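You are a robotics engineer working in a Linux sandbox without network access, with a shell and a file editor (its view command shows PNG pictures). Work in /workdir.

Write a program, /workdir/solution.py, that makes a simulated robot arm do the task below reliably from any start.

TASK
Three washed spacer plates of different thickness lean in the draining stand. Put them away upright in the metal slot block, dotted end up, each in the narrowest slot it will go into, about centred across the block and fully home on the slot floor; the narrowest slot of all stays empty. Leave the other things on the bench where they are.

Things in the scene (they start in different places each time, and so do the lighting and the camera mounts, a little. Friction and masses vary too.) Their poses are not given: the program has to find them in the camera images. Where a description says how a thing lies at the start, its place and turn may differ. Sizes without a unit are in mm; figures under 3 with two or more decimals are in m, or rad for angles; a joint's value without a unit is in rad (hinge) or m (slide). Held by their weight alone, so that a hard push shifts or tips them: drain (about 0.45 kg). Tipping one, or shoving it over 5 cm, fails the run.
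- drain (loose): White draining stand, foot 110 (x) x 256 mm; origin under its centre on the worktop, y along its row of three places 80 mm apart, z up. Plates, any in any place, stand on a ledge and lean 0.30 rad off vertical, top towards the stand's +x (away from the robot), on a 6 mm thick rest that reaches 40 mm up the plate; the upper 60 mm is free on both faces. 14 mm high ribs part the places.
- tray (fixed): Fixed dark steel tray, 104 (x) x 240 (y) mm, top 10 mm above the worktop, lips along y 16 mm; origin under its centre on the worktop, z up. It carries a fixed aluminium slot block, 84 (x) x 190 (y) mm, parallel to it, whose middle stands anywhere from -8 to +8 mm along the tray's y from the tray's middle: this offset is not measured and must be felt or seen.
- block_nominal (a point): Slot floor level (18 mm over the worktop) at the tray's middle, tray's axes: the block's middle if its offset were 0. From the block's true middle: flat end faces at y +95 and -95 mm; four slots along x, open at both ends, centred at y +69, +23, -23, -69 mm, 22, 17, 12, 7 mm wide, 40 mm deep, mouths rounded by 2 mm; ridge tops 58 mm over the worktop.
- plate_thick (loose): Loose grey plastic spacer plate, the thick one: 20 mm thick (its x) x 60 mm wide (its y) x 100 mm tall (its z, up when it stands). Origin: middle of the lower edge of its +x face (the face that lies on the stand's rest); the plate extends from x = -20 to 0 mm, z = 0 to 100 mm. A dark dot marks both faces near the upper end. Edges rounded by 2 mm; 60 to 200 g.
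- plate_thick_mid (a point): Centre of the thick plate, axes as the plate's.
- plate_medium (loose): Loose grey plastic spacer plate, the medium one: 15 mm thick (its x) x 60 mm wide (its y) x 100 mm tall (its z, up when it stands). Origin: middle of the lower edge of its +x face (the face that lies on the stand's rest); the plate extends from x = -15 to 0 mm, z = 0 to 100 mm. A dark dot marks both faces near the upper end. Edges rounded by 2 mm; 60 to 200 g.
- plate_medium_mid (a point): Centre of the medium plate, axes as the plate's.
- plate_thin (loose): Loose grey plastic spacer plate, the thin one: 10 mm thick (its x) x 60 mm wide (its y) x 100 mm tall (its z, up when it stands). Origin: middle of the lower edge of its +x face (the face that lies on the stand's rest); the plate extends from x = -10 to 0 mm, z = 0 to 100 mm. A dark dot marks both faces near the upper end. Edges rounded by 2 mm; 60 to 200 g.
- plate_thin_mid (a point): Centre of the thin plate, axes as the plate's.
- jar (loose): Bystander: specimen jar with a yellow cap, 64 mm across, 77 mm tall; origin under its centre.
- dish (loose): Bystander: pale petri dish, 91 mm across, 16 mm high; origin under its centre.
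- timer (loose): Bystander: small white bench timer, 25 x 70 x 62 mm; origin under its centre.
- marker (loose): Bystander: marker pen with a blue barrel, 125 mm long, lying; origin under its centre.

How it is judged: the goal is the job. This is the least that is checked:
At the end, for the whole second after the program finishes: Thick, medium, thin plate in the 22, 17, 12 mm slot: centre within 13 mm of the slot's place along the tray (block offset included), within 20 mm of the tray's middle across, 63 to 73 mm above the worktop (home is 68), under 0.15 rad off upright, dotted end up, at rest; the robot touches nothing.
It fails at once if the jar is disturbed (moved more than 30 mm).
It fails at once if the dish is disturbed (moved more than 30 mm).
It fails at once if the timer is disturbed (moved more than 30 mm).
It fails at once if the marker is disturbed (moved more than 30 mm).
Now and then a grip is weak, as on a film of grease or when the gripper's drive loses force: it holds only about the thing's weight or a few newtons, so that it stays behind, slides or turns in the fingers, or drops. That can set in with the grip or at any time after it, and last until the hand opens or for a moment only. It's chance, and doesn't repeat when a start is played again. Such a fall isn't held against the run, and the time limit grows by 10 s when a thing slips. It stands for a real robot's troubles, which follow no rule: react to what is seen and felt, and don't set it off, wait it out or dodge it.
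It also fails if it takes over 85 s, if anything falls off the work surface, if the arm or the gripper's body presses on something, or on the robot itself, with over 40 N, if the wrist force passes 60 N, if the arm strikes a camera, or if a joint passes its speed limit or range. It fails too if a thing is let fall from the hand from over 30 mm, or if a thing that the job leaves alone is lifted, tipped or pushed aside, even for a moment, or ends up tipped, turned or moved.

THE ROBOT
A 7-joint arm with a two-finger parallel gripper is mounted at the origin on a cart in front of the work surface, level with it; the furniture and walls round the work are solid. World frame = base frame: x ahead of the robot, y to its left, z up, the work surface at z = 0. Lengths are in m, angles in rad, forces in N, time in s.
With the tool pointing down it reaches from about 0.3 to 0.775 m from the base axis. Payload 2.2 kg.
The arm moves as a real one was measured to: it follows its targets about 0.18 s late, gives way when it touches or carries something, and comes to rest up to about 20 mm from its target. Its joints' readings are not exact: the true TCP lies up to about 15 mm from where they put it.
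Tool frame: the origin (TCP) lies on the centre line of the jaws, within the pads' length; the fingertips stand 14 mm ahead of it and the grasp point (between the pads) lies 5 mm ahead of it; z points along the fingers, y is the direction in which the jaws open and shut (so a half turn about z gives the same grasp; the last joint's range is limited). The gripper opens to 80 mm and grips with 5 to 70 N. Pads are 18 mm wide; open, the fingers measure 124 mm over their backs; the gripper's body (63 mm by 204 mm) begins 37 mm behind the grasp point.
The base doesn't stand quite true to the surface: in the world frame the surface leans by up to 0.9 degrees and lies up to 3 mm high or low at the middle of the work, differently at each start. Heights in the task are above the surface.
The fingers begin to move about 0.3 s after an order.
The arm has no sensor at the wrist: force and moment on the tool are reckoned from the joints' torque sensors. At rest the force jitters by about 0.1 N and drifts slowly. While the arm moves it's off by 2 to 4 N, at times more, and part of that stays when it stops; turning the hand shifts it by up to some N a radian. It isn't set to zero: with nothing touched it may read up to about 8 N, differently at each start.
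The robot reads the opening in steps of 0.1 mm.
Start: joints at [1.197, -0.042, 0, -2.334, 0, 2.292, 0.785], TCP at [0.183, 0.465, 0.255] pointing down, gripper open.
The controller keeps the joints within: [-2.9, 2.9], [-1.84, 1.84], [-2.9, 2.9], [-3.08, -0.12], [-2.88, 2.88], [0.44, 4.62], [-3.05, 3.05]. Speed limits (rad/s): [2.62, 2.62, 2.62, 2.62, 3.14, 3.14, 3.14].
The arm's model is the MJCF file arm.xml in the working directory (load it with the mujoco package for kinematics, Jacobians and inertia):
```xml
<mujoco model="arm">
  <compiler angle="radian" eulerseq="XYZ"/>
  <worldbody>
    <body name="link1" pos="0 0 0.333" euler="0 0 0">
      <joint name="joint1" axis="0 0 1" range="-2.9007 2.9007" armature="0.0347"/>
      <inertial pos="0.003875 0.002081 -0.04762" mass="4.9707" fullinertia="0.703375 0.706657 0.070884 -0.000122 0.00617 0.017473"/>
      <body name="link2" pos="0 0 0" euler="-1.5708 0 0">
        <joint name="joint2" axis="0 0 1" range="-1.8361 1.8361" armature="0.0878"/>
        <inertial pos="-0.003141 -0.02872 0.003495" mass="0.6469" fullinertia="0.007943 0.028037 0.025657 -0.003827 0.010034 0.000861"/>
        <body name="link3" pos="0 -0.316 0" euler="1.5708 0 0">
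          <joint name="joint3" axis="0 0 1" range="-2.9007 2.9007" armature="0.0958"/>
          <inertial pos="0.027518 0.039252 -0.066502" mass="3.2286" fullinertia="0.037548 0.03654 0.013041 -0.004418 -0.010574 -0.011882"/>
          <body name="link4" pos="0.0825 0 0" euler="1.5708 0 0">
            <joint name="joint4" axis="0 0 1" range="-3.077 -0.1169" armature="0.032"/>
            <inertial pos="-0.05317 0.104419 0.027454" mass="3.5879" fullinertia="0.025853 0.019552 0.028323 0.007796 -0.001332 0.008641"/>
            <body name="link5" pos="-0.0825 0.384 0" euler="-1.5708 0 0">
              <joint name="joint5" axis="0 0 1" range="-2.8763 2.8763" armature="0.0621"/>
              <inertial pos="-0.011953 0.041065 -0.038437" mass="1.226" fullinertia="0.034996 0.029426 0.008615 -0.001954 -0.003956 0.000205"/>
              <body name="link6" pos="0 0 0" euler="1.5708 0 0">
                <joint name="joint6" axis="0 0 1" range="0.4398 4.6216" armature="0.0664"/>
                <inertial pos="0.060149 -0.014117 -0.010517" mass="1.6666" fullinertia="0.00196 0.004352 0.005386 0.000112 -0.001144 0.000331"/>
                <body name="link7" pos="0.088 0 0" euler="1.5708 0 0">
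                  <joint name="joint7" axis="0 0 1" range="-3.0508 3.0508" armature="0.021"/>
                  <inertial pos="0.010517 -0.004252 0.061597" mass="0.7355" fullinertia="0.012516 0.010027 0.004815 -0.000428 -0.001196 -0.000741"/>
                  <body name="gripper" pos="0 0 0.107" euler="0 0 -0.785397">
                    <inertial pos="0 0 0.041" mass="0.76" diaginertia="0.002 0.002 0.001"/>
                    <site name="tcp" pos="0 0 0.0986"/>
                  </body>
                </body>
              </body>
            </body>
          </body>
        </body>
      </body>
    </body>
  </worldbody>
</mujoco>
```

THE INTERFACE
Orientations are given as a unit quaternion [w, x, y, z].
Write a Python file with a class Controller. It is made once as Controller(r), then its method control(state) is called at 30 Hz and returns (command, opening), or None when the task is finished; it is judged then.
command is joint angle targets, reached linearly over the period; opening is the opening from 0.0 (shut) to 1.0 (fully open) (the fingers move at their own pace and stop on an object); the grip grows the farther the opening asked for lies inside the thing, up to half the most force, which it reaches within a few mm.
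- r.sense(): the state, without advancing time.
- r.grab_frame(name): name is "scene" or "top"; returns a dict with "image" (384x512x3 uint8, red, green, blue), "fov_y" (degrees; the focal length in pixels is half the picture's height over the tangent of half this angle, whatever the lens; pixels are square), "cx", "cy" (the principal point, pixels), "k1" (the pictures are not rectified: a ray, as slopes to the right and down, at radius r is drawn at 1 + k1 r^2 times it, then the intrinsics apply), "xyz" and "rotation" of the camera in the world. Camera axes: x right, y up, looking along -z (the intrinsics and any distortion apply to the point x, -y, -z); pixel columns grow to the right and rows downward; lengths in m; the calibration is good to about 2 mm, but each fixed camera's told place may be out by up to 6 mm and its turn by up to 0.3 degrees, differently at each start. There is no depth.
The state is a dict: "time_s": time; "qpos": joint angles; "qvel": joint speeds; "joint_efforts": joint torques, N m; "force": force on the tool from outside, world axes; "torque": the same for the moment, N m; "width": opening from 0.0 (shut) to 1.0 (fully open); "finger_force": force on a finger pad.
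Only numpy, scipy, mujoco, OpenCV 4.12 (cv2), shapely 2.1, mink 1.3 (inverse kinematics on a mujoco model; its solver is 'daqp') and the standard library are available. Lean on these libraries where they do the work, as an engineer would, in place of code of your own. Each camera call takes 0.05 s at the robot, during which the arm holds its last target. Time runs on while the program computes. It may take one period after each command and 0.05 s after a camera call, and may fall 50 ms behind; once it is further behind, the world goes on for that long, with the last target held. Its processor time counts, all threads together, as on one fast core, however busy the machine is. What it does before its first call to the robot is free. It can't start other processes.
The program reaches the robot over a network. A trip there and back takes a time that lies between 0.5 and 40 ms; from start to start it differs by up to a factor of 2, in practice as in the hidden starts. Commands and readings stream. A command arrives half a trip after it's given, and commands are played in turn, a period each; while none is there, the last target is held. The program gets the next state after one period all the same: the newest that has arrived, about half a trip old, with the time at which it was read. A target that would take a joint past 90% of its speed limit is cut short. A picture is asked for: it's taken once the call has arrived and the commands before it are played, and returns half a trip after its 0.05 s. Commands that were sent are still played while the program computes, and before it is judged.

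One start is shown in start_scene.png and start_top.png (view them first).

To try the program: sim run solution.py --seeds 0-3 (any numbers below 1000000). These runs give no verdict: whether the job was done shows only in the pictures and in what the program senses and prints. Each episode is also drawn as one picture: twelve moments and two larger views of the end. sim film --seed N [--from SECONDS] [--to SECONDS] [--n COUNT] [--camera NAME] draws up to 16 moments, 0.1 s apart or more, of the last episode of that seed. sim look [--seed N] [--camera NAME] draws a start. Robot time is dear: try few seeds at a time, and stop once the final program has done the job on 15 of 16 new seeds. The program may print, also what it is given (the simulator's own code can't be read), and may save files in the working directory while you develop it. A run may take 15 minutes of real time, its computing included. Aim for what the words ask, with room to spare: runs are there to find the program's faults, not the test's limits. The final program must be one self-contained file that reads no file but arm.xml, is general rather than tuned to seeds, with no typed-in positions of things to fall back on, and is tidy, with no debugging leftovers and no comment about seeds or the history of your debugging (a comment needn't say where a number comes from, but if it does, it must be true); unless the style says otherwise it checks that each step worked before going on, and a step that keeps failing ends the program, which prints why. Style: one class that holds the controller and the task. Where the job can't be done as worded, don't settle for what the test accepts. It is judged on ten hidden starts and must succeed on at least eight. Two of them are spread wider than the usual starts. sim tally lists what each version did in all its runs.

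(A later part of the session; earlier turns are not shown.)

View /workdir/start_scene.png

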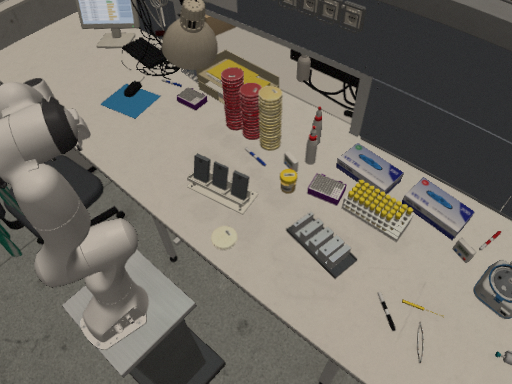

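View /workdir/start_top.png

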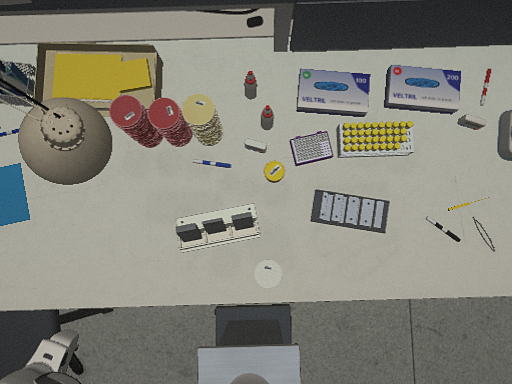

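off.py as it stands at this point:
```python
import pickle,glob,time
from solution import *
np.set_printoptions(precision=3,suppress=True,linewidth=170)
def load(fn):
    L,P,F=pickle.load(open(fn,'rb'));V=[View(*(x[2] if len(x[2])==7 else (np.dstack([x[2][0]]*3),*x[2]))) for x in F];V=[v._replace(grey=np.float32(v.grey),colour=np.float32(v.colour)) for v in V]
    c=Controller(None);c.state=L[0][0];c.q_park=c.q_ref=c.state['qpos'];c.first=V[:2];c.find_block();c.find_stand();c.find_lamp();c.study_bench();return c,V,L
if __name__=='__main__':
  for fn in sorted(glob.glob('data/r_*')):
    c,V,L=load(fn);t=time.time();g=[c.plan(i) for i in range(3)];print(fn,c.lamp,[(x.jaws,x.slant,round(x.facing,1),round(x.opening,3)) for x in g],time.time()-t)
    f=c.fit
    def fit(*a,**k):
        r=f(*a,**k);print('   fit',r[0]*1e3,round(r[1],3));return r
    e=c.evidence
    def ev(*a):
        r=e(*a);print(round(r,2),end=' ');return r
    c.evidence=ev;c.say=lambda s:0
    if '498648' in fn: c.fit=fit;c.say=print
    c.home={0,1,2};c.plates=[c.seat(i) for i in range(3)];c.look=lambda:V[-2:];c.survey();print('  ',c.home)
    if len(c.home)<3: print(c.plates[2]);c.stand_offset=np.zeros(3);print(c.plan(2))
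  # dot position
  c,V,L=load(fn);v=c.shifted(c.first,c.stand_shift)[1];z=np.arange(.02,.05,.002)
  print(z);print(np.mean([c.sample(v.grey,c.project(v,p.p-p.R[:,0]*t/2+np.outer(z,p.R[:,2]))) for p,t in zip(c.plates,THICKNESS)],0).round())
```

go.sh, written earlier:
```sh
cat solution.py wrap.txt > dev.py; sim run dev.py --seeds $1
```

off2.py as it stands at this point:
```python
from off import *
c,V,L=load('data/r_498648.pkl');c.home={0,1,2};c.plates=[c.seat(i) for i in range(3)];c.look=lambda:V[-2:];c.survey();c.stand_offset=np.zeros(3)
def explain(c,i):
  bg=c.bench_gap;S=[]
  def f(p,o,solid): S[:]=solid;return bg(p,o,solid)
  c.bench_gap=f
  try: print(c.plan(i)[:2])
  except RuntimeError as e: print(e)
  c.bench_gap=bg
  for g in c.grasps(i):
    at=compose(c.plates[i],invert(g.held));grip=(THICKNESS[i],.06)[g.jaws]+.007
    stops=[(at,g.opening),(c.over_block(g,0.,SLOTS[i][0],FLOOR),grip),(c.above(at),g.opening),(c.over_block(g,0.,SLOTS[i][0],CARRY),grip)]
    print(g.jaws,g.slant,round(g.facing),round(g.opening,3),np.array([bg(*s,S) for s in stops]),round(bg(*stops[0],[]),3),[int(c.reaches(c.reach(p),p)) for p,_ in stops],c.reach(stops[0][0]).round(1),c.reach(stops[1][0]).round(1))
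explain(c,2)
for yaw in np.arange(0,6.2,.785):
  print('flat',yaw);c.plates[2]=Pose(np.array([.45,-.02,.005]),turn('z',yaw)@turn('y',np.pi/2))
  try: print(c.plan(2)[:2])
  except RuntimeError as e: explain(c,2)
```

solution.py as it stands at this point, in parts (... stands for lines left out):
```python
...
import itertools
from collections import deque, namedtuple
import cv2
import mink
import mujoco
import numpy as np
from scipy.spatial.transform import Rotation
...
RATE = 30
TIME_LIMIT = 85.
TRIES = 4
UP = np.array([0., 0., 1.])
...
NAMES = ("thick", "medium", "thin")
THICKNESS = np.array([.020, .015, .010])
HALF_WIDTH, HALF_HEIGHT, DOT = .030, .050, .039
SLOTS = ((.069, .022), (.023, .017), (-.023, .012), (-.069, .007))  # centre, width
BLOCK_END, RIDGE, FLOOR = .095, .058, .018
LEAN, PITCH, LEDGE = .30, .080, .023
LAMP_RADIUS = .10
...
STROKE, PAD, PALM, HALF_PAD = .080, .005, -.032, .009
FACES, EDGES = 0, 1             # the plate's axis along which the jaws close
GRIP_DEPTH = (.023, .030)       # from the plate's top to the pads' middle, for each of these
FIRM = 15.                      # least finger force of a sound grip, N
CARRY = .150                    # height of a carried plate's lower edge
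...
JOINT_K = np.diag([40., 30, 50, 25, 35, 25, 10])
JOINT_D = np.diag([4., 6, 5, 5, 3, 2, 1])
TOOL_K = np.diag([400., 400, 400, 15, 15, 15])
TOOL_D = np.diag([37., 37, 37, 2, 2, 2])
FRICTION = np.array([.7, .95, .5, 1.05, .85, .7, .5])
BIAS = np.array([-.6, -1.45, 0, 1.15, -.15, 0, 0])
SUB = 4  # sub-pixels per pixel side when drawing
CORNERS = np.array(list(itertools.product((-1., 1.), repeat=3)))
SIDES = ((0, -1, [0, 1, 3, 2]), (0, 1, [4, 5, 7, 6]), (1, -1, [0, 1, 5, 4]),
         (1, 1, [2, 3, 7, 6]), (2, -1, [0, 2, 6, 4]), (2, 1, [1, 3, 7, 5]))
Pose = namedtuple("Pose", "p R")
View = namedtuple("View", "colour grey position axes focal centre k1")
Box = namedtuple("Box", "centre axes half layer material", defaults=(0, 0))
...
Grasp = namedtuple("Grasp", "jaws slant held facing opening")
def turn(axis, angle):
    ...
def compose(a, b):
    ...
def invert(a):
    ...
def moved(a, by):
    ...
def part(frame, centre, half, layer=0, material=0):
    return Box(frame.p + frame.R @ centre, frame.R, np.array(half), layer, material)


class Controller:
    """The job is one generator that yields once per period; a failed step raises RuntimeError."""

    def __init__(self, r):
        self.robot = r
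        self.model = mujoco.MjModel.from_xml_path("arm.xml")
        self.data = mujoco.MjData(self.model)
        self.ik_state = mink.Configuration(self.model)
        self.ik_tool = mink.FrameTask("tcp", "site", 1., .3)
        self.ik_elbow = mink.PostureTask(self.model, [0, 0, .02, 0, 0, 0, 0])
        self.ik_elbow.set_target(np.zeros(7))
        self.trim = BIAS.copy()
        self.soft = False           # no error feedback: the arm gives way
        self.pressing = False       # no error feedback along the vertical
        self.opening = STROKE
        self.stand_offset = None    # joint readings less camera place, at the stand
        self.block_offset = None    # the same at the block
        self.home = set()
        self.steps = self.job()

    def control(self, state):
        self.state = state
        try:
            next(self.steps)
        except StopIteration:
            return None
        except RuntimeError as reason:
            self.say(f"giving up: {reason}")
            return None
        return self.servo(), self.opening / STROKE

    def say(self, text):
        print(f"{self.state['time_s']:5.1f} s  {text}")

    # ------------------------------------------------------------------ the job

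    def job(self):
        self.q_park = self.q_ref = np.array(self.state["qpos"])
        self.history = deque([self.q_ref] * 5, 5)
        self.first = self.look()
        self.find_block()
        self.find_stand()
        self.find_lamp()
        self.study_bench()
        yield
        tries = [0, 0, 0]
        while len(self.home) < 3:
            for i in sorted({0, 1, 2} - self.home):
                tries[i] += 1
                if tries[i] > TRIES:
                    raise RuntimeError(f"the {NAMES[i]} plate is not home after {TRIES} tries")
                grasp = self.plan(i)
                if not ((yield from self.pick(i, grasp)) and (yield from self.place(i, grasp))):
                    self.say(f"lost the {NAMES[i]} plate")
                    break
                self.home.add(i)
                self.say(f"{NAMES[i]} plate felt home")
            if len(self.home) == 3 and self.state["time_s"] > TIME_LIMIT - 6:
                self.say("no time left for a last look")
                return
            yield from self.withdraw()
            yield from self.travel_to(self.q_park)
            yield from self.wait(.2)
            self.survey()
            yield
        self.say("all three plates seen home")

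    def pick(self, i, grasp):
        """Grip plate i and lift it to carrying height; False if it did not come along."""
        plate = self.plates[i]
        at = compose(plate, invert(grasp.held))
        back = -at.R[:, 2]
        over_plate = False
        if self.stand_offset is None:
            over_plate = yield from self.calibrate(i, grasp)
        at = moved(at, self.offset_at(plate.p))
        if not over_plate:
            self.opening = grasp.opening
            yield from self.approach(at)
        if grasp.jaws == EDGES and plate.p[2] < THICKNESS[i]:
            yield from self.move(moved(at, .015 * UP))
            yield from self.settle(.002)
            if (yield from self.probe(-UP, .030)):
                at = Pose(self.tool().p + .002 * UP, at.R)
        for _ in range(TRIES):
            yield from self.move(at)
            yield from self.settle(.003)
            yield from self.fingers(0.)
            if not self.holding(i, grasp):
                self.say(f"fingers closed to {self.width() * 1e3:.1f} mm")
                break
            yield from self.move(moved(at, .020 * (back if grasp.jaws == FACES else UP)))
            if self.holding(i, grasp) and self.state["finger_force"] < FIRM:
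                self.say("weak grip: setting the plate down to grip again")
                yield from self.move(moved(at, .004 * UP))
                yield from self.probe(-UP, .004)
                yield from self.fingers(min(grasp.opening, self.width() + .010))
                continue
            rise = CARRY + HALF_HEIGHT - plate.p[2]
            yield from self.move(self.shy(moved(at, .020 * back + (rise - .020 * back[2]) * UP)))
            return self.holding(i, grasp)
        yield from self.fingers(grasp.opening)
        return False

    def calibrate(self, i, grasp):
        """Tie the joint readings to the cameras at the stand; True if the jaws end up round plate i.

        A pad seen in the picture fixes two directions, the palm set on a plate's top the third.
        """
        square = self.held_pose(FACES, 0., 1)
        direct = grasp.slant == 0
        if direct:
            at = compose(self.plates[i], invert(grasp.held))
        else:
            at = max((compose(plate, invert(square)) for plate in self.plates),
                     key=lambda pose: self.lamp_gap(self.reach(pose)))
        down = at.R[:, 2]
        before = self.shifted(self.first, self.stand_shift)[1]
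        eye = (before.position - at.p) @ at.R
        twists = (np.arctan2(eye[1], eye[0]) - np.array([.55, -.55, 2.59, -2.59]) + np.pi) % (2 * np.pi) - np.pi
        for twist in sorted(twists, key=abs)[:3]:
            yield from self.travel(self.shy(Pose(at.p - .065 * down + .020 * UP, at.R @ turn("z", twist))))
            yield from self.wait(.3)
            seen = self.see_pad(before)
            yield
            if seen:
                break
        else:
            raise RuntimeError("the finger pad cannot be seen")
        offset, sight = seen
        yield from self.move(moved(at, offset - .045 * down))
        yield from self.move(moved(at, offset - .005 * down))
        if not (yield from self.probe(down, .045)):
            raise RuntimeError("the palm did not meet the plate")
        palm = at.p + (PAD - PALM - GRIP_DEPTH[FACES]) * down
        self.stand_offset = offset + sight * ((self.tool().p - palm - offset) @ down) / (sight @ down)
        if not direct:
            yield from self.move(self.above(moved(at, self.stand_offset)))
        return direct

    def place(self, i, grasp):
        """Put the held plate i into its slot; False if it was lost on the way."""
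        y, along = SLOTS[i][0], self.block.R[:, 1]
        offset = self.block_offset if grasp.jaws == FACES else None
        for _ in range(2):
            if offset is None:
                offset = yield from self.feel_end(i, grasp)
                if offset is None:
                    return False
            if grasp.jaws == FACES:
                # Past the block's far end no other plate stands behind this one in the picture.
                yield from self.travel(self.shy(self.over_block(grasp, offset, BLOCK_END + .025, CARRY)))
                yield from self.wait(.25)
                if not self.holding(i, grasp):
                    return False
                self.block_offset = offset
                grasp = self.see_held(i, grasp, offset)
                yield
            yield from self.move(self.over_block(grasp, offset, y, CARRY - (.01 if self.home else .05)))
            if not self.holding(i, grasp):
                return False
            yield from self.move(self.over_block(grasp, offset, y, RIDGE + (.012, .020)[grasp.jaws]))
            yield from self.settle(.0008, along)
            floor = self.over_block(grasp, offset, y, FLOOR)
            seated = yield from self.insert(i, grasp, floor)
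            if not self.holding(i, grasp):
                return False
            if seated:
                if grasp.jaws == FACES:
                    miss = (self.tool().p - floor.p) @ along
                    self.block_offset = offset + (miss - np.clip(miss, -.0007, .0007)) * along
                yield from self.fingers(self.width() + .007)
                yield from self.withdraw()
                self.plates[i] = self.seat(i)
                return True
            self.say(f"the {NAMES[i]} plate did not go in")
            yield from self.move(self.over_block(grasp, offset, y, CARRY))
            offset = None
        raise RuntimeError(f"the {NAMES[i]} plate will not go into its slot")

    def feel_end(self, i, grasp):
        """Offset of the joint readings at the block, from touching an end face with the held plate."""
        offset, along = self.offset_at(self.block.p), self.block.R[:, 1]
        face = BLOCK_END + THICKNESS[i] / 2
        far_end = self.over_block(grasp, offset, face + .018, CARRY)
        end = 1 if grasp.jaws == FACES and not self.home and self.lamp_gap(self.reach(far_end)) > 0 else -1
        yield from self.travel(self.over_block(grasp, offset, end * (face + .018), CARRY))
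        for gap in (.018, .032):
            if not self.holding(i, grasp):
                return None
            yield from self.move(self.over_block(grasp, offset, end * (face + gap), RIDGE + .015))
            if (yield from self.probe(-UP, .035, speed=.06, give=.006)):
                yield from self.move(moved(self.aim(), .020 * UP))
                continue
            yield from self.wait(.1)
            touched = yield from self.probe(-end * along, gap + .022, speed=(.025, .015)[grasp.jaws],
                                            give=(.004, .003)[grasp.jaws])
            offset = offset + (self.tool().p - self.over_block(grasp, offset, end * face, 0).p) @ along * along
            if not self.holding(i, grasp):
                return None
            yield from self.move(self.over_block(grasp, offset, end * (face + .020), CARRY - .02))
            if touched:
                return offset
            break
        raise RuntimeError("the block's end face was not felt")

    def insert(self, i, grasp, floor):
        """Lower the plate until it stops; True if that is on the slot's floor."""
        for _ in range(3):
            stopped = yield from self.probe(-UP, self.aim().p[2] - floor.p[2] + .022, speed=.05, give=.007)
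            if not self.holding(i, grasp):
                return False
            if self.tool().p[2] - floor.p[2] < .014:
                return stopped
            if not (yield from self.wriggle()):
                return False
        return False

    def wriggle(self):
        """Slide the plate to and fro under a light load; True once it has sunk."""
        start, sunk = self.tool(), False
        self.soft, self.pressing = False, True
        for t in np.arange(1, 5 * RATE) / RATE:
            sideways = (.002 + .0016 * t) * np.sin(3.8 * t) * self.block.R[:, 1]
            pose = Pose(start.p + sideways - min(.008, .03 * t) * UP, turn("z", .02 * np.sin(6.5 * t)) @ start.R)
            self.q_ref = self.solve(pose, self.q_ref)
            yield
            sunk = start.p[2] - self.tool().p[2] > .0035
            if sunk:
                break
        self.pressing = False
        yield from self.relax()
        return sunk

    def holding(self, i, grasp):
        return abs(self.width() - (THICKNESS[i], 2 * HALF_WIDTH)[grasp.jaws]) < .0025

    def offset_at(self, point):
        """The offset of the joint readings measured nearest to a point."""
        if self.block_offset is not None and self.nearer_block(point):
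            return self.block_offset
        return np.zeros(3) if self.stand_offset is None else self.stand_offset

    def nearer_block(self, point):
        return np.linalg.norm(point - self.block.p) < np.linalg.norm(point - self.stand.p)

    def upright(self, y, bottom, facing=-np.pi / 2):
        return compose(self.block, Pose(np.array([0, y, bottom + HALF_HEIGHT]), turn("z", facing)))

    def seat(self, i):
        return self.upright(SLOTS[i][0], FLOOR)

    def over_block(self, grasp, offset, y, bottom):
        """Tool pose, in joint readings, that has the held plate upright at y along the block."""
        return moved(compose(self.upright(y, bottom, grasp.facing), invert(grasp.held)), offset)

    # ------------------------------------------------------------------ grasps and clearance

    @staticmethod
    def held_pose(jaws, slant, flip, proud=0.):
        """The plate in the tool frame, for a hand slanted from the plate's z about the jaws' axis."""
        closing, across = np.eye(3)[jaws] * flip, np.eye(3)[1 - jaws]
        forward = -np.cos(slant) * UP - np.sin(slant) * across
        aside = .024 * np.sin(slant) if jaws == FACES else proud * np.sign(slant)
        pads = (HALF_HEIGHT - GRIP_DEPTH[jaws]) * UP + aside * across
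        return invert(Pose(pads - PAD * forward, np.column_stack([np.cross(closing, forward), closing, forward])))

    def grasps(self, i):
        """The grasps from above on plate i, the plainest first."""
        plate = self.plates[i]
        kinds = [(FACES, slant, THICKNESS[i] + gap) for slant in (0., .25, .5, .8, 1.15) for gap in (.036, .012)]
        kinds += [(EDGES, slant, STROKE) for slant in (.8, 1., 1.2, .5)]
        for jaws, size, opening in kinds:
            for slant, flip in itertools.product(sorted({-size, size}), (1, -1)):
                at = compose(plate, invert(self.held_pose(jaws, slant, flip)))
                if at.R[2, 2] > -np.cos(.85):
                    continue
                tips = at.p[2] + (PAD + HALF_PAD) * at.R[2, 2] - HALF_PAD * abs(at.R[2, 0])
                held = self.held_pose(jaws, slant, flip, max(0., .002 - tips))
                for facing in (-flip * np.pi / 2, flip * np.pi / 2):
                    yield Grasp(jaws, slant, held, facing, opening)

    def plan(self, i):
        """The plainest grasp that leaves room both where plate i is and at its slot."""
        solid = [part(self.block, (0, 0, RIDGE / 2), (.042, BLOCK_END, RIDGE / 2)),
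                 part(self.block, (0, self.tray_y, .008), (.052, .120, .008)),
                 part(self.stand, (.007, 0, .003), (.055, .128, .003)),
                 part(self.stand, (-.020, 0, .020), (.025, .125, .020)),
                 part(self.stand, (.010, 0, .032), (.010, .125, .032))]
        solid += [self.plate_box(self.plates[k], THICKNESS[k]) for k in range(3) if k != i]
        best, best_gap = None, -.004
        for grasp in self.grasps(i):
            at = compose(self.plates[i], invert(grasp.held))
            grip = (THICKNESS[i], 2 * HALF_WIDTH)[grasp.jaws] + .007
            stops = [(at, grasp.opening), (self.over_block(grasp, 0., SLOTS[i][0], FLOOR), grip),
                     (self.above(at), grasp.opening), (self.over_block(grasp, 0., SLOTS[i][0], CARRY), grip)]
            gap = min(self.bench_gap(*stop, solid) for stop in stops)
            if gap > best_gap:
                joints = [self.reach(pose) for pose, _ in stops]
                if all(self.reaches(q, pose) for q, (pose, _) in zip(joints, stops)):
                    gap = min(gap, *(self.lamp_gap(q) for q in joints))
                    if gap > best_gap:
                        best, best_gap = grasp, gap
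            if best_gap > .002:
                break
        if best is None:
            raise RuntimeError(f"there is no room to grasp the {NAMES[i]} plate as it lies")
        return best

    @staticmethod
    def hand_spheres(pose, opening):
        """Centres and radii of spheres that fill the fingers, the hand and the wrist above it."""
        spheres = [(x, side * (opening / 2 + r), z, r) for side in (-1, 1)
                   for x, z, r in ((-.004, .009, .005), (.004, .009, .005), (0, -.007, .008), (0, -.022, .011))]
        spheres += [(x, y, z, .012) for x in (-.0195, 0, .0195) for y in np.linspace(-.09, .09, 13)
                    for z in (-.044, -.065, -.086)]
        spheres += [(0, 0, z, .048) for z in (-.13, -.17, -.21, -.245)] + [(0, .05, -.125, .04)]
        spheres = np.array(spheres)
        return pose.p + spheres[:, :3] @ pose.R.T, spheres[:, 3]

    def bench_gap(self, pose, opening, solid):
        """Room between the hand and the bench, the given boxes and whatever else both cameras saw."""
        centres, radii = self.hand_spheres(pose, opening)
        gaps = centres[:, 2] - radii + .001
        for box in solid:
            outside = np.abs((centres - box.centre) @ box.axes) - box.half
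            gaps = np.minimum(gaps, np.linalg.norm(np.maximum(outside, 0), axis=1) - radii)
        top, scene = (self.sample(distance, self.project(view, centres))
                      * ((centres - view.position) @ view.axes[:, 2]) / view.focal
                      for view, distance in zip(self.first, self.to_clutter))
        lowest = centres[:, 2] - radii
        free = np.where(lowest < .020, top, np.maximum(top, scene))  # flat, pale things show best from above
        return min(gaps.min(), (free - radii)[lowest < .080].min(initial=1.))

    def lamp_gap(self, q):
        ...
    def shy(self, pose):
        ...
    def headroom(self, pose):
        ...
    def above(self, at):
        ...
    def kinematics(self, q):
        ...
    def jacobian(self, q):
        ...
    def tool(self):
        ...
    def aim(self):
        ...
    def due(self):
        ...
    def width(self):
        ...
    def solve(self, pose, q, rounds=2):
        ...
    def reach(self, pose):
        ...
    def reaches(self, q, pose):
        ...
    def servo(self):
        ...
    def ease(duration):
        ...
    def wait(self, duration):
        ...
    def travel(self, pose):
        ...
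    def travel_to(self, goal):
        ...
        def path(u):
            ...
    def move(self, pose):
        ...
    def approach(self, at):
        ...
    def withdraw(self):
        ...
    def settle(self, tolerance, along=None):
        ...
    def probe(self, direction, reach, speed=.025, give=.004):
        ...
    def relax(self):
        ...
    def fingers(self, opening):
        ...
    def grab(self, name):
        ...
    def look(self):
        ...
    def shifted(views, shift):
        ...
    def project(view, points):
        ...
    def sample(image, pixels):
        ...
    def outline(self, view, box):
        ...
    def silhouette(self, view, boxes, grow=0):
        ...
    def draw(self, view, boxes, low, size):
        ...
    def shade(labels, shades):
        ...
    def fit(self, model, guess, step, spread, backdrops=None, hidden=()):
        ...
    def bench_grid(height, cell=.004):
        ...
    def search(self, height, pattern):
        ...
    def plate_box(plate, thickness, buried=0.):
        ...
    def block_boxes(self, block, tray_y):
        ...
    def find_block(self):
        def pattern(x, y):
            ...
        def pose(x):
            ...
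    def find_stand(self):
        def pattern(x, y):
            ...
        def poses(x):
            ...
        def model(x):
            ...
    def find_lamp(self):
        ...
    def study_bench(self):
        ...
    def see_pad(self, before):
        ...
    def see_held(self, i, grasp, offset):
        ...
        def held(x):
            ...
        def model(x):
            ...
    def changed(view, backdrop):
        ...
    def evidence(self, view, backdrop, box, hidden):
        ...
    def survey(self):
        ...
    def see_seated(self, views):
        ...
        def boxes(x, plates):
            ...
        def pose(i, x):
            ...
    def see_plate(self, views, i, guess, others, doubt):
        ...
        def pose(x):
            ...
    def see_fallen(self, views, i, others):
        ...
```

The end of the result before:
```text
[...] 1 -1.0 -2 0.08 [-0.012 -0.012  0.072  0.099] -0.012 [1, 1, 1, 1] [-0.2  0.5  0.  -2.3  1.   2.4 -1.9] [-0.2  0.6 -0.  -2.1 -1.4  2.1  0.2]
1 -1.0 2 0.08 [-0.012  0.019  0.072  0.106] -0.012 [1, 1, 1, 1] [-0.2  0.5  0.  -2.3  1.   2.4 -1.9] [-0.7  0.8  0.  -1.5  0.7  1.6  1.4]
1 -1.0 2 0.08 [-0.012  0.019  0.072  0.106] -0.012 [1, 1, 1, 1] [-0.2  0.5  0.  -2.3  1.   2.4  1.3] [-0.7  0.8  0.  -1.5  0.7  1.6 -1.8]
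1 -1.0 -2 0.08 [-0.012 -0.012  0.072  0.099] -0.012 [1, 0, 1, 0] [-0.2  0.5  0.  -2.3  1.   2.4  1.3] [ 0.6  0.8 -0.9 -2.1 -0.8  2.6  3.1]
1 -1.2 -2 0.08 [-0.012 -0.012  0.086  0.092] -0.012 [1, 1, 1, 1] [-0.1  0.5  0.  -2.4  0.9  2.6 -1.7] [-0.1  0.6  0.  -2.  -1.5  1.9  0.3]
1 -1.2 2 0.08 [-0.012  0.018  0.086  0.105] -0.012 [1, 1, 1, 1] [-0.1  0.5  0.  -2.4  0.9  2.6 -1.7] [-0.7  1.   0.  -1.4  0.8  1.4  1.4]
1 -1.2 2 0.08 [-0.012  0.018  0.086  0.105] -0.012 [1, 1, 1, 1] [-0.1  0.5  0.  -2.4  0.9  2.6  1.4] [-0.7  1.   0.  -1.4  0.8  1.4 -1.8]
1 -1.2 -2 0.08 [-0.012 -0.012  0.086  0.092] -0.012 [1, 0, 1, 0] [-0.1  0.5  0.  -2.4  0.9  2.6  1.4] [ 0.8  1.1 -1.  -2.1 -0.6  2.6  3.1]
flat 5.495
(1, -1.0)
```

```bash
cd /workdir; python - <<'E'
s=open('solution.py').read()
s=s.replace('''                grasp = self.plan(i)
                if not ((yield from self.pick(i, grasp)) and (yield from self.place(i, grasp))):
''','''                if not (yield from self.put_away(i)):
''')
s=s.replace('''    def pick(self, i, grasp):''','''    def put_away(self, i):
        """Take plate i from where it is to its slot; False if it was lost on the way."""
        grasp = self.plan(i, self.plates[i])
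        if grasp is None:
            grasp, spot, regrasp = self.plan_detour(i)
            if not ((yield from self.pick(i, grasp)) and (yield from self.lay_down(i, grasp, spot))):
                return False
            grasp = regrasp
        return (yield from self.pick(i, grasp)) and (yield from self.place(i, grasp))

    def lay_down(self, i, grasp, spot):
        """Set the held plate down on the bench at the given pose; False if it was lost on the way."""
        at = moved(compose(spot, invert(grasp.held)), self.offset_at(spot.p))
        yield from self.travel(moved(at, self.headroom(at) * UP + .02 * UP))
        yield from self.move(moved(at, .018 * UP))
        landed = yield from self.probe(-UP, .040, speed=.04)
        held = self.holding(i, grasp)
        if held and not landed:
            raise RuntimeError("the bench was not felt under the plate")
        yield from self.fingers(grasp.opening)
        yield from self.withdraw()
        self.plates[i] = spot
        return held

    def pick(self, i, grasp):''')
a=s.index("    def grasps(self, i):");b=s.index("    @staticmethod\n    def hand_spheres")
s=s[:a]+'''    def grasps(self, i, plate, kinds):
        """The grasps of the given kinds (jaws, slant, opening) that come at a plate from above."""
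        for jaws, size, opening in kinds:
            for slant, flip in itertools.product(sorted({size, -size}), (1, -1)):
                at = compose(plate, invert(self.held_pose(jaws, slant, flip)))
                if at.R[2, 2] > -np.cos(.85):
                    continue
                tips = at.p[2] + (PAD + HALF_PAD) * at.R[2, 2] - HALF_PAD * abs(at.R[2, 0])
                held = self.held_pose(jaws, slant, flip, max(0., .002 - tips))
                for facing in (-flip * np.pi / 2, flip * np.pi / 2):
                    yield Grasp(jaws, slant, held, facing, opening)

    def room(self, i, grasp, stops, enough):
        """Least clearance at pairs of tool poses (down, raised); the arm is checked if the hand has enough."""
        solid = [part(self.block, (0, 0, RIDGE / 2), (.042, BLOCK_END, RIDGE / 2)),
                 part(self.block, (0, self.tray_y, .008), (.052, .120, .008)),
                 part(self.stand, (.007, 0, .003), (.055, .128, .003)),
                 part(self.stand, (-.020, 0, .020), (.025, .125, .020)),
                 part(self.stand, (.010, 0, .032), (.010, .125, .032))]
        solid += [self.plate_box(self.plates[k], THICKNESS[k]) for k in range(3) if k != i]
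        gap = 1.
        for down, raised, opening in stops:
            gap = min(gap, self.bench_gap(down, opening, solid), self.bench_gap(raised, opening, solid))
            if gap <= enough:
                return gap
        for down, raised, _ in stops:
            high = self.reach(raised)
            low = self.solve(down, high, 20)
            if not (self.reaches(high, raised) and self.reaches(low, down) and np.abs(high - low).max() < 1.):
                return -1.
            gap = min(gap, self.lamp_gap(high), self.lamp_gap(low))
        return gap

    def plan(self, i, plate, kinds=None):
        """The plainest grasp that leaves room both at a plate and at slot i, or None."""
        if kinds is None:
            kinds = [(FACES, slant, THICKNESS[i] + gap) for slant in (0., .25, .5, .8) for gap in (.036, .012)]
            kinds += [(EDGES, slant, STROKE) for slant in (.8, 1., 1.2, .5)]
        best, best_gap = None, -.004
        for grasp in self.grasps(i, plate, kinds):
            at = compose(plate, invert(grasp.held))
            slot = [self.over_block(grasp, 0., SLOTS[i][0], bottom) for bottom in (FLOOR, CARRY)]
            stops = [(at, self.above(at), grasp.opening), (*slot, self.span(i, grasp) + .007)]
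            gap = self.room(i, grasp, stops, best_gap)
            if gap > best_gap:
                best, best_gap = grasp, gap
            if best_gap > .002:
                break
        return best

    def plan_detour(self, i):
        """For an awkward plate: a first grasp, a clear spot to lay it flat on, and the grasp from there."""
        plate = self.plates[i]
        kinds = [(jaws, slant, (THICKNESS[i] + .030, STROKE)[jaws])
                 for jaws in (EDGES, FACES) for slant in (np.pi / 2, 1.2, 1.95, .8, 2.35, np.pi)]
        places = sorted(np.mgrid[.38:.63:.04, -.52:.4:.04].reshape(2, -1).T,
                        key=lambda place: np.linalg.norm(place - plate.p[:2]))
        for grasp in itertools.islice(self.grasps(i, plate, kinds), 0, None, 2):
            at = compose(plate, invert(grasp.held))
            if self.room(i, grasp, [(at, self.above(at), grasp.opening)], 0.) <= 0:
                continue
            for place, yaw, side in itertools.product(places, (0., -.8, .8, -1.57, 1.57), (0, np.pi)):
                spot = Pose(np.array([*place, THICKNESS[i] / 2]),
                            turn("z", yaw) @ turn("y", np.pi / 2) @ turn("z", side))
                down = compose(spot, invert(grasp.held))
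                if down.R[2, 2] > -np.cos(.85) or not self.vacant(i, spot):
                    continue
                if self.room(i, grasp, [(down, self.above(down), grasp.opening)], -.004) > -.004:
                    regrasp = self.plan(i, spot, [(EDGES, .8, STROKE)])
                    if regrasp:
                        return grasp, spot, regrasp
        raise RuntimeError(f"there is no room to grasp the {NAMES[i]} plate as it lies")

    def vacant(self, i, spot):
        """Whether the bench is bare under and round a plate lying flat at this pose."""
        points = spot.p + np.mgrid[0:1, -.03:.031:.03, -.05:.051:.025].reshape(3, -1).T @ spot.R.T
        return self.sphere_gap(i, points + .020 * UP, np.full(len(points), .022)) > 0

'''+s[b:]
a=s.index('        solid = [part(self.block, (0, 0, RIDGE / 2)');b=s.index("        gap = 1.\n")
solid=s[a:b];s=s[:a]+s[b:]
s=s.replace("self.bench_gap(down, opening, solid), self.bench_gap(raised, opening, solid))","*(self.sphere_gap(i, *self.hand_spheres(pose, opening)) for pose in (down, raised)))")
s=s.replace('''    def bench_gap(self, pose, opening, solid):
        """Room between the hand and the bench, the given boxes and whatever else both cameras saw."""
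        centres, radii = self.hand_spheres(pose, opening)
        gaps = centres[:, 2] - radii + .001
''','''    def sphere_gap(self, i, centres, radii):
        """Room between spheres and the things on the bench, except plate i."""
'''+solid+'''        gaps = np.ones(len(radii))
''')
s=s.replace("def room(self, i, grasp, stops","def room(self, i, stops").replace("self.room(i, grasp, ","self.room(i, ")
s=s.replace("def grasps(self, i, plate, kinds)","def grasps(self, plate, kinds)").replace("self.grasps(i, plate","self.grasps(plate")
s=s.replace('''Least clearance at pairs of tool poses (down, raised); the arm is checked if the hand has enough.''','''Least clearance over stops (tool down, tool raised, opening); the arm's too if the hand has enough.''')
s=s.replace('''    def holding(self, i, grasp):
        return abs(self.width() - (THICKNESS[i], 2 * HALF_WIDTH)[grasp.jaws]) < .0025''','''    @staticmethod
    def span(i, grasp):
        return THICKNESS[i] if grasp.jaws == FACES else 2 * HALF_WIDTH

    def holding(self, i, grasp):
        return abs(self.width() - self.span(i, grasp)) < .0025''')
# the pads' place: towards the plate's middle for a grasp from the side
s=s.replace('''        pads = (HALF_HEIGHT - GRIP_DEPTH[jaws]) * UP + aside * across''','''        pads = (HALF_HEIGHT - GRIP_DEPTH[jaws]) * np.sign(np.cos(slant).round(3)) * UP + aside * across''')
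s=s.replace("aside = .024 * np.sin(slant) if","aside = .020 * np.sin(slant) if")
s=s.replace("kinds = [(jaws, slant, (THICKNESS[i] + .030, STROKE)[jaws])\n                 for jaws in (EDGES, FACES) for slant in (np.pi / 2, 1.2, 1.95, .8, 2.35, np.pi)]","kinds = [(EDGES, slant, STROKE) for slant in (np.pi / 2, 1.2, 1.95, .8, 2.35)]")
open('solution.py','w').write(s)
w=open('wrap.txt').read()
w=w.replace("""    def plan(s,i):
        g=super().plan(i)
        if g.slant or g.opening<.04: s.say(f'  plan {g.jaws} {g.slant} {g.facing:.1f} {g.opening}')
        return g
""","""    def pick(s,i,g):
        if g.slant or g.opening<.04: s.say(f'  pick {g.jaws} {g.slant:.2f} {g.facing:.1f} {g.opening:.3f} at {s.plates[i].p.round(3)} z{s.plates[i].R[:,2].round(2)}')
        return (yield from super().pick(i,g))
""")
open('wrap.txt','w').write(w)
E
cat > off2.py <<'E'
from off import *
c,V,L=load('data/r_498648.pkl');c.home={0,1};c.plates=[c.seat(i) for i in range(3)];c.stand_offset=np.zeros(3)
rng=np.random.default_rng(0);n=0
while n<30:
  P=Pose(np.array([rng.uniform(.4,.64),rng.uniform(-.15,.15),.005]),turn('z',rng.uniform(0,6.28))@turn('y',np.pi/2))
  if c.sphere_gap(2,P.p+np.mgrid[0:1,-.03:.031:.03,-.05:.051:.025].reshape(3,-1).T@P.R.T,np.full(15,.003))<0: continue
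  n+=1;c.plates[2]=P;t=time.time();g=c.plan(2,P)
  if g: r=('direct',g.slant)
  else:
    try: g,sp,g2=c.plan_detour(2);r=('detour',round(g.slant,2),sp.p,sp.R[:,2])
    except RuntimeError: r='none'
  print(P.p,P.R[:,2],r,round(time.time()-t,2))
E
OMP_NUM_THREADS=1 python off2.py
```

```text
[0.624 0.095 0.005] [1.    0.017 0.   ] ('detour', -1.57, array([0.62 , 0.24 , 0.005]), array([ 0.001, -1.   ,  0.   ])) 0.15
[ 0.472 -0.023  0.005] [0.984 0.177 0.   ] ('detour', -1.57, array([ 0.38 , -0.16 ,  0.005]), array([ 0.001, -1.   ,  0.   ])) 0.08
[0.623 0.14  0.005] [0.996 0.092 0.   ] ('detour', -1.57, array([0.62 , 0.24 , 0.005]), array([ 0.001, -1.   ,  0.   ])) 0.13
[0.607 0.144 0.005] [ 0.963 -0.269  0.   ] ('direct', -1.2) 0.01
[0.592 0.127 0.005] [-0.1    0.995  0.   ] none 0.01
[ 0.529 -0.017  0.005] [ 0.906 -0.423  0.   ] ('detour', -1.57, array([ 0.38 , -0.16 ,  0.005]), array([ 0.001, -1.   ,  0.   ])) 0.12
[ 0.483 -0.021  0.005] [ 0.977 -0.215  0.   ] ('direct', -1.0) 0.01
[0.611 0.094 0.005] [-0.495 -0.869  0.   ] none 0.01
[0.63  0.128 0.005] [-0.013 -1.     0.   ] none 0.02
[ 0.418 -0.129  0.005] [ 0.677 -0.736  0.   ] ('detour', -1.57, array([ 0.38 , -0.16 ,  0.005]), array([ 0.001, -1.   ,  0.   ])) 0.03
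[ 0.552 -0.001  0.005] [0.517 0.856 0.   ] none 0.01
[0.51  0.002 0.005] [ 0.244 -0.97   0.   ] ('detour', -1.57, array([ 0.38 , -0.16 ,  0.005]), array([ 0.001, -1.   ,  0.   ])) 0.12
[ 0.487 -0.025  0.005] [-0.967 -0.256  0.   ] ('direct', -1.0) 0.01
[0.624 0.055 0.005] [ 0.445 -0.896  0.   ] none 0.02
[0.615 0.025 0.005] [0.968 0.25  0.   ] none 0.01
[ 0.525 -0.022  0.005] [0.968 0.252 0.   ] none 0.01
[0.601 0.077 0.005] [-0.363 -0.932  0.   ] none 0.01
[0.619 0.097 0.005] [0.432 0.902 0.   ] none 0.01
[ 0.423 -0.149  0.005] [-0.441  0.897  0.   ] ('direct', -1.2) 0.02
[0.636 0.101 0.005] [ 0.174 -0.985  0.   ] none 0.02
[ 0.525 -0.011  0.005] [-0.228  0.974  0.   ] ('direct', -1.2) 0.02
[0.61  0.118 0.005] [0.954 0.298 0.   ] ('detour', -1.57, array([0.62 , 0.24 , 0.005]), array([ 0.001, -1.   ,  0.   ])) 0.15
[ 0.534 -0.034  0.005] [-0.713 -0.701  0.   ] none 0.02
[ 0.542 -0.048  0.005] [-0.327  0.945  0.   ] ('direct', -1.0) 0.02
[0.61  0.133 0.005] [-0.074  0.997  0.   ] ('direct', -1.2) 0.03
[0.633 0.119 0.005] [ 0.969 -0.248  0.   ] ('detour', -1.57, array([0.62 , 0.24 , 0.005]), array([ 0.001, -1.   ,  0.   ])) 0.14
[0.562 0.02  0.005] [-0.693 -0.721  0.   ] none 0.01
[0.591 0.027 0.005] [0.682 0.731 0.   ] none 0.01
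[ 0.444 -0.077  0.005] [-0.115 -0.993  0.   ] none 0.01
[ 0.526 -0.011  0.005] [0.172 0.985 0.   ] none 0.01
```

```bash
cd /workdir; sed -i 's/        gaps = np.ones(len(radii))/        gaps = centres[:, 2] - radii + .004  # the fingertips may come right down to the bench/' solution.py
cat > h1.txt <<'E'
B2=Controller
class Controller(B2):
    done=False
    def place(s,i,g):
        if i==K and not s.done:
            s.done=True
            mid=(s.block.p+s.stand.p)/2+SHIFT
            P=Pose(mid+.05*UP,turn('z',YAW)@turn('y',.4));at=moved(compose(P,invert(g.held)),s.stand_offset)
            yield from s.travel(moved(at,.15*UP));yield from s.move(moved(at,.015*UP));yield from s.probe(-UP,.04,speed=.05)
            yield from s.fingers(.08);yield from s.move(moved(s.aim(),.1*UP))
            return False
        return (yield from super().place(i,g))
E
(cat h1.txt; echo "K=0;YAW=0.;SHIFT=np.array([-.04,0,0])") > h.txt; sh go.sh 3 h.txt;  (cat h1.txt; echo "K=1;YAW=-1.9;SHIFT=np.array([0,0.05,0])") > h.txt; sh go.sh 5 h.txt
```

```text
seed 3: ran (19.46 s, 2.02 s of it while the program computed)
  peaks (forces smoothed over 0.04 s; joint_speed as a share of its limit): {'wrist_N': 10.09, 'joint_speed': 0.49}
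     14.7 s  lost the thick plate
     17.0 s  found the thick plate at [ 0.469 -0.108  0.01 ]
     18.1 s  giving up: there is no room to grasp the thick plate as it lies
    key 462134
seed 3 drawn, picture: /workdir/pics/film_51_3.png
1 run
seed 5: ran (35.23 s, 2.08 s of it while the program computed)
  peaks (forces smoothed over 0.04 s; joint_speed as a share of its limit): {'wrist_N': 10.52, 'joint_speed': 0.49}
     15.2 s    held [-0.0036  0.     -0.0154] -0.023 off [ 0.004  -0.0095  0.0153]
     20.1 s  thick plate felt home
     30.4 s  lost the medium plate
     32.7 s  thick plate seen +0 mm off centre, -1 mm off the floor
     32.7 s  giving up: it is not clear how the medium plate lies
    key 457160
seed 5 drawn, picture: /workdir/pics/film_52_5.png
1 run
```

```bash
cd /workdir; cat > off2.py <<'E'
from off import *
rows=[]
for k in (462134,457160):
  c,V,L=load(f'data/r_{k}.pkl')
  rows.append(np.hstack([x[140:290,160:400] for v,b in zip(V[-2:],c.backdrops) for x in (v.grey,c.changed(v,b)*255.)]))
cv2.imwrite('o.png',cv2.resize(np.vstack(rows),None,fx=2,fy=2,interpolation=cv2.INTER_CUBIC).clip(0,255).astype(np.uint8))
c.home={0};c.plates[0]=c.seat(0);c.look=lambda:V[-2:]
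f=c.fit;e=c.evidence
def fit(*a,**k):
    r=f(*a,**k);print('\n   fit',r[0]*1e3,round(r[1],3),end=' ');return r
def ev(*a):
    r=e(*a);print(round(r,2),end=' ');return r
c.fit=fit;c.evidence=ev;c.survey()
E
python off2.py
```

View /workdir/o.png

```text

   fit [  0.35    0.84  -16.567  24.674  -6.284 -20.388  74.259 151.804] 0.726 1.0 0.0 
   fit [  0.362  -1.024 -19.52   17.373] 0.933 0.99   0.0 s  thick plate seen +0 mm off centre, -1 mm off the floor

   fit [   2.369   -9.755   55.877    4.632 -219.237    5.387] 0.671 0.38 0.35 
   fit [-0.182 -0.353  0.326  7.657  3.67  -6.915] 0.899 1.0 0.99 
   fit [  0.468  -0.461 -10.33   35.272   4.965  20.974] 0.377 0.99 1.0 
   fit [   0.474   -1.51   -30.347  384.903 1295.983  -14.112] 0.374 0.98 1.0 
   fit [   0.831    0.873  -62.092 -159.264   59.527  -36.222] 0.389 0.96 1.0 
   fit [   0.556   -1.876  -48.165 -206.516 -740.289   10.94 ] 0.387 0.97 1.0 
   fit [   0.941   -0.735  -31.593  -66.067 -326.067   14.894] 0.392 0.99 1.0 
   fit [  0.603  -1.506 -30.658 105.441 282.124  13.232] 0.319 1.0 0.99 
   fit [  0.887  -2.209 -48.091 195.254 651.665   0.765] 0.367 0.97 0.99 
   fit [  -0.301    1.557  -40.674  519.554 -250.04   -26.703] 0.367 0.96 0.99 
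   fit [  0.872  -0.855 -31.653 372.934 -98.804  18.834] 0.379 0.99 1.0 
   fit [   0.892   -0.843  -31.418 -292.854  106.989   25.659] 0.381 0.99 1.0 
   fit [   1.23    -1.101  -49.351 -722.783  240.481   30.406] 0.382 0.98 1.0 
   fit [ -9.434 -12.712 -32.266  44.04   -5.463 181.356] 0.018 0.99 0.87 
   fit [  -6.349  -19.6    -23.999 -690.997  379.764  171.636] -0.014 0.81 0.88 
   fit [  -0.595    3.326  -68.059  -84.535   90.825 -274.913] -0.018 0.99 0.73 
   fit [   0.419   -8.581  -46.908 -171.105  174.646 -111.207] 0.31 1.0 0.7 
Traceback (most recent call last):
  File "/workdir/off2.py", line 13, in <module>
    c.fit=fit;c.evidence=ev;c.survey()
                            ~~~~~~~~^^
  File "/workdir/solution.py", line 952, in survey
    self.plates[i] = self.see_fallen(views, i, others)
                     ~~~~~~~~~~~~~~~^^^^^^^^^^^^^^^^^^
  File "/workdir/solution.py", line 1029, in see_fallen
    raise RuntimeError(f"it is not clear how the {NAMES[i]} plate lies")
RuntimeError: it is not clear how the medium plate lies
```

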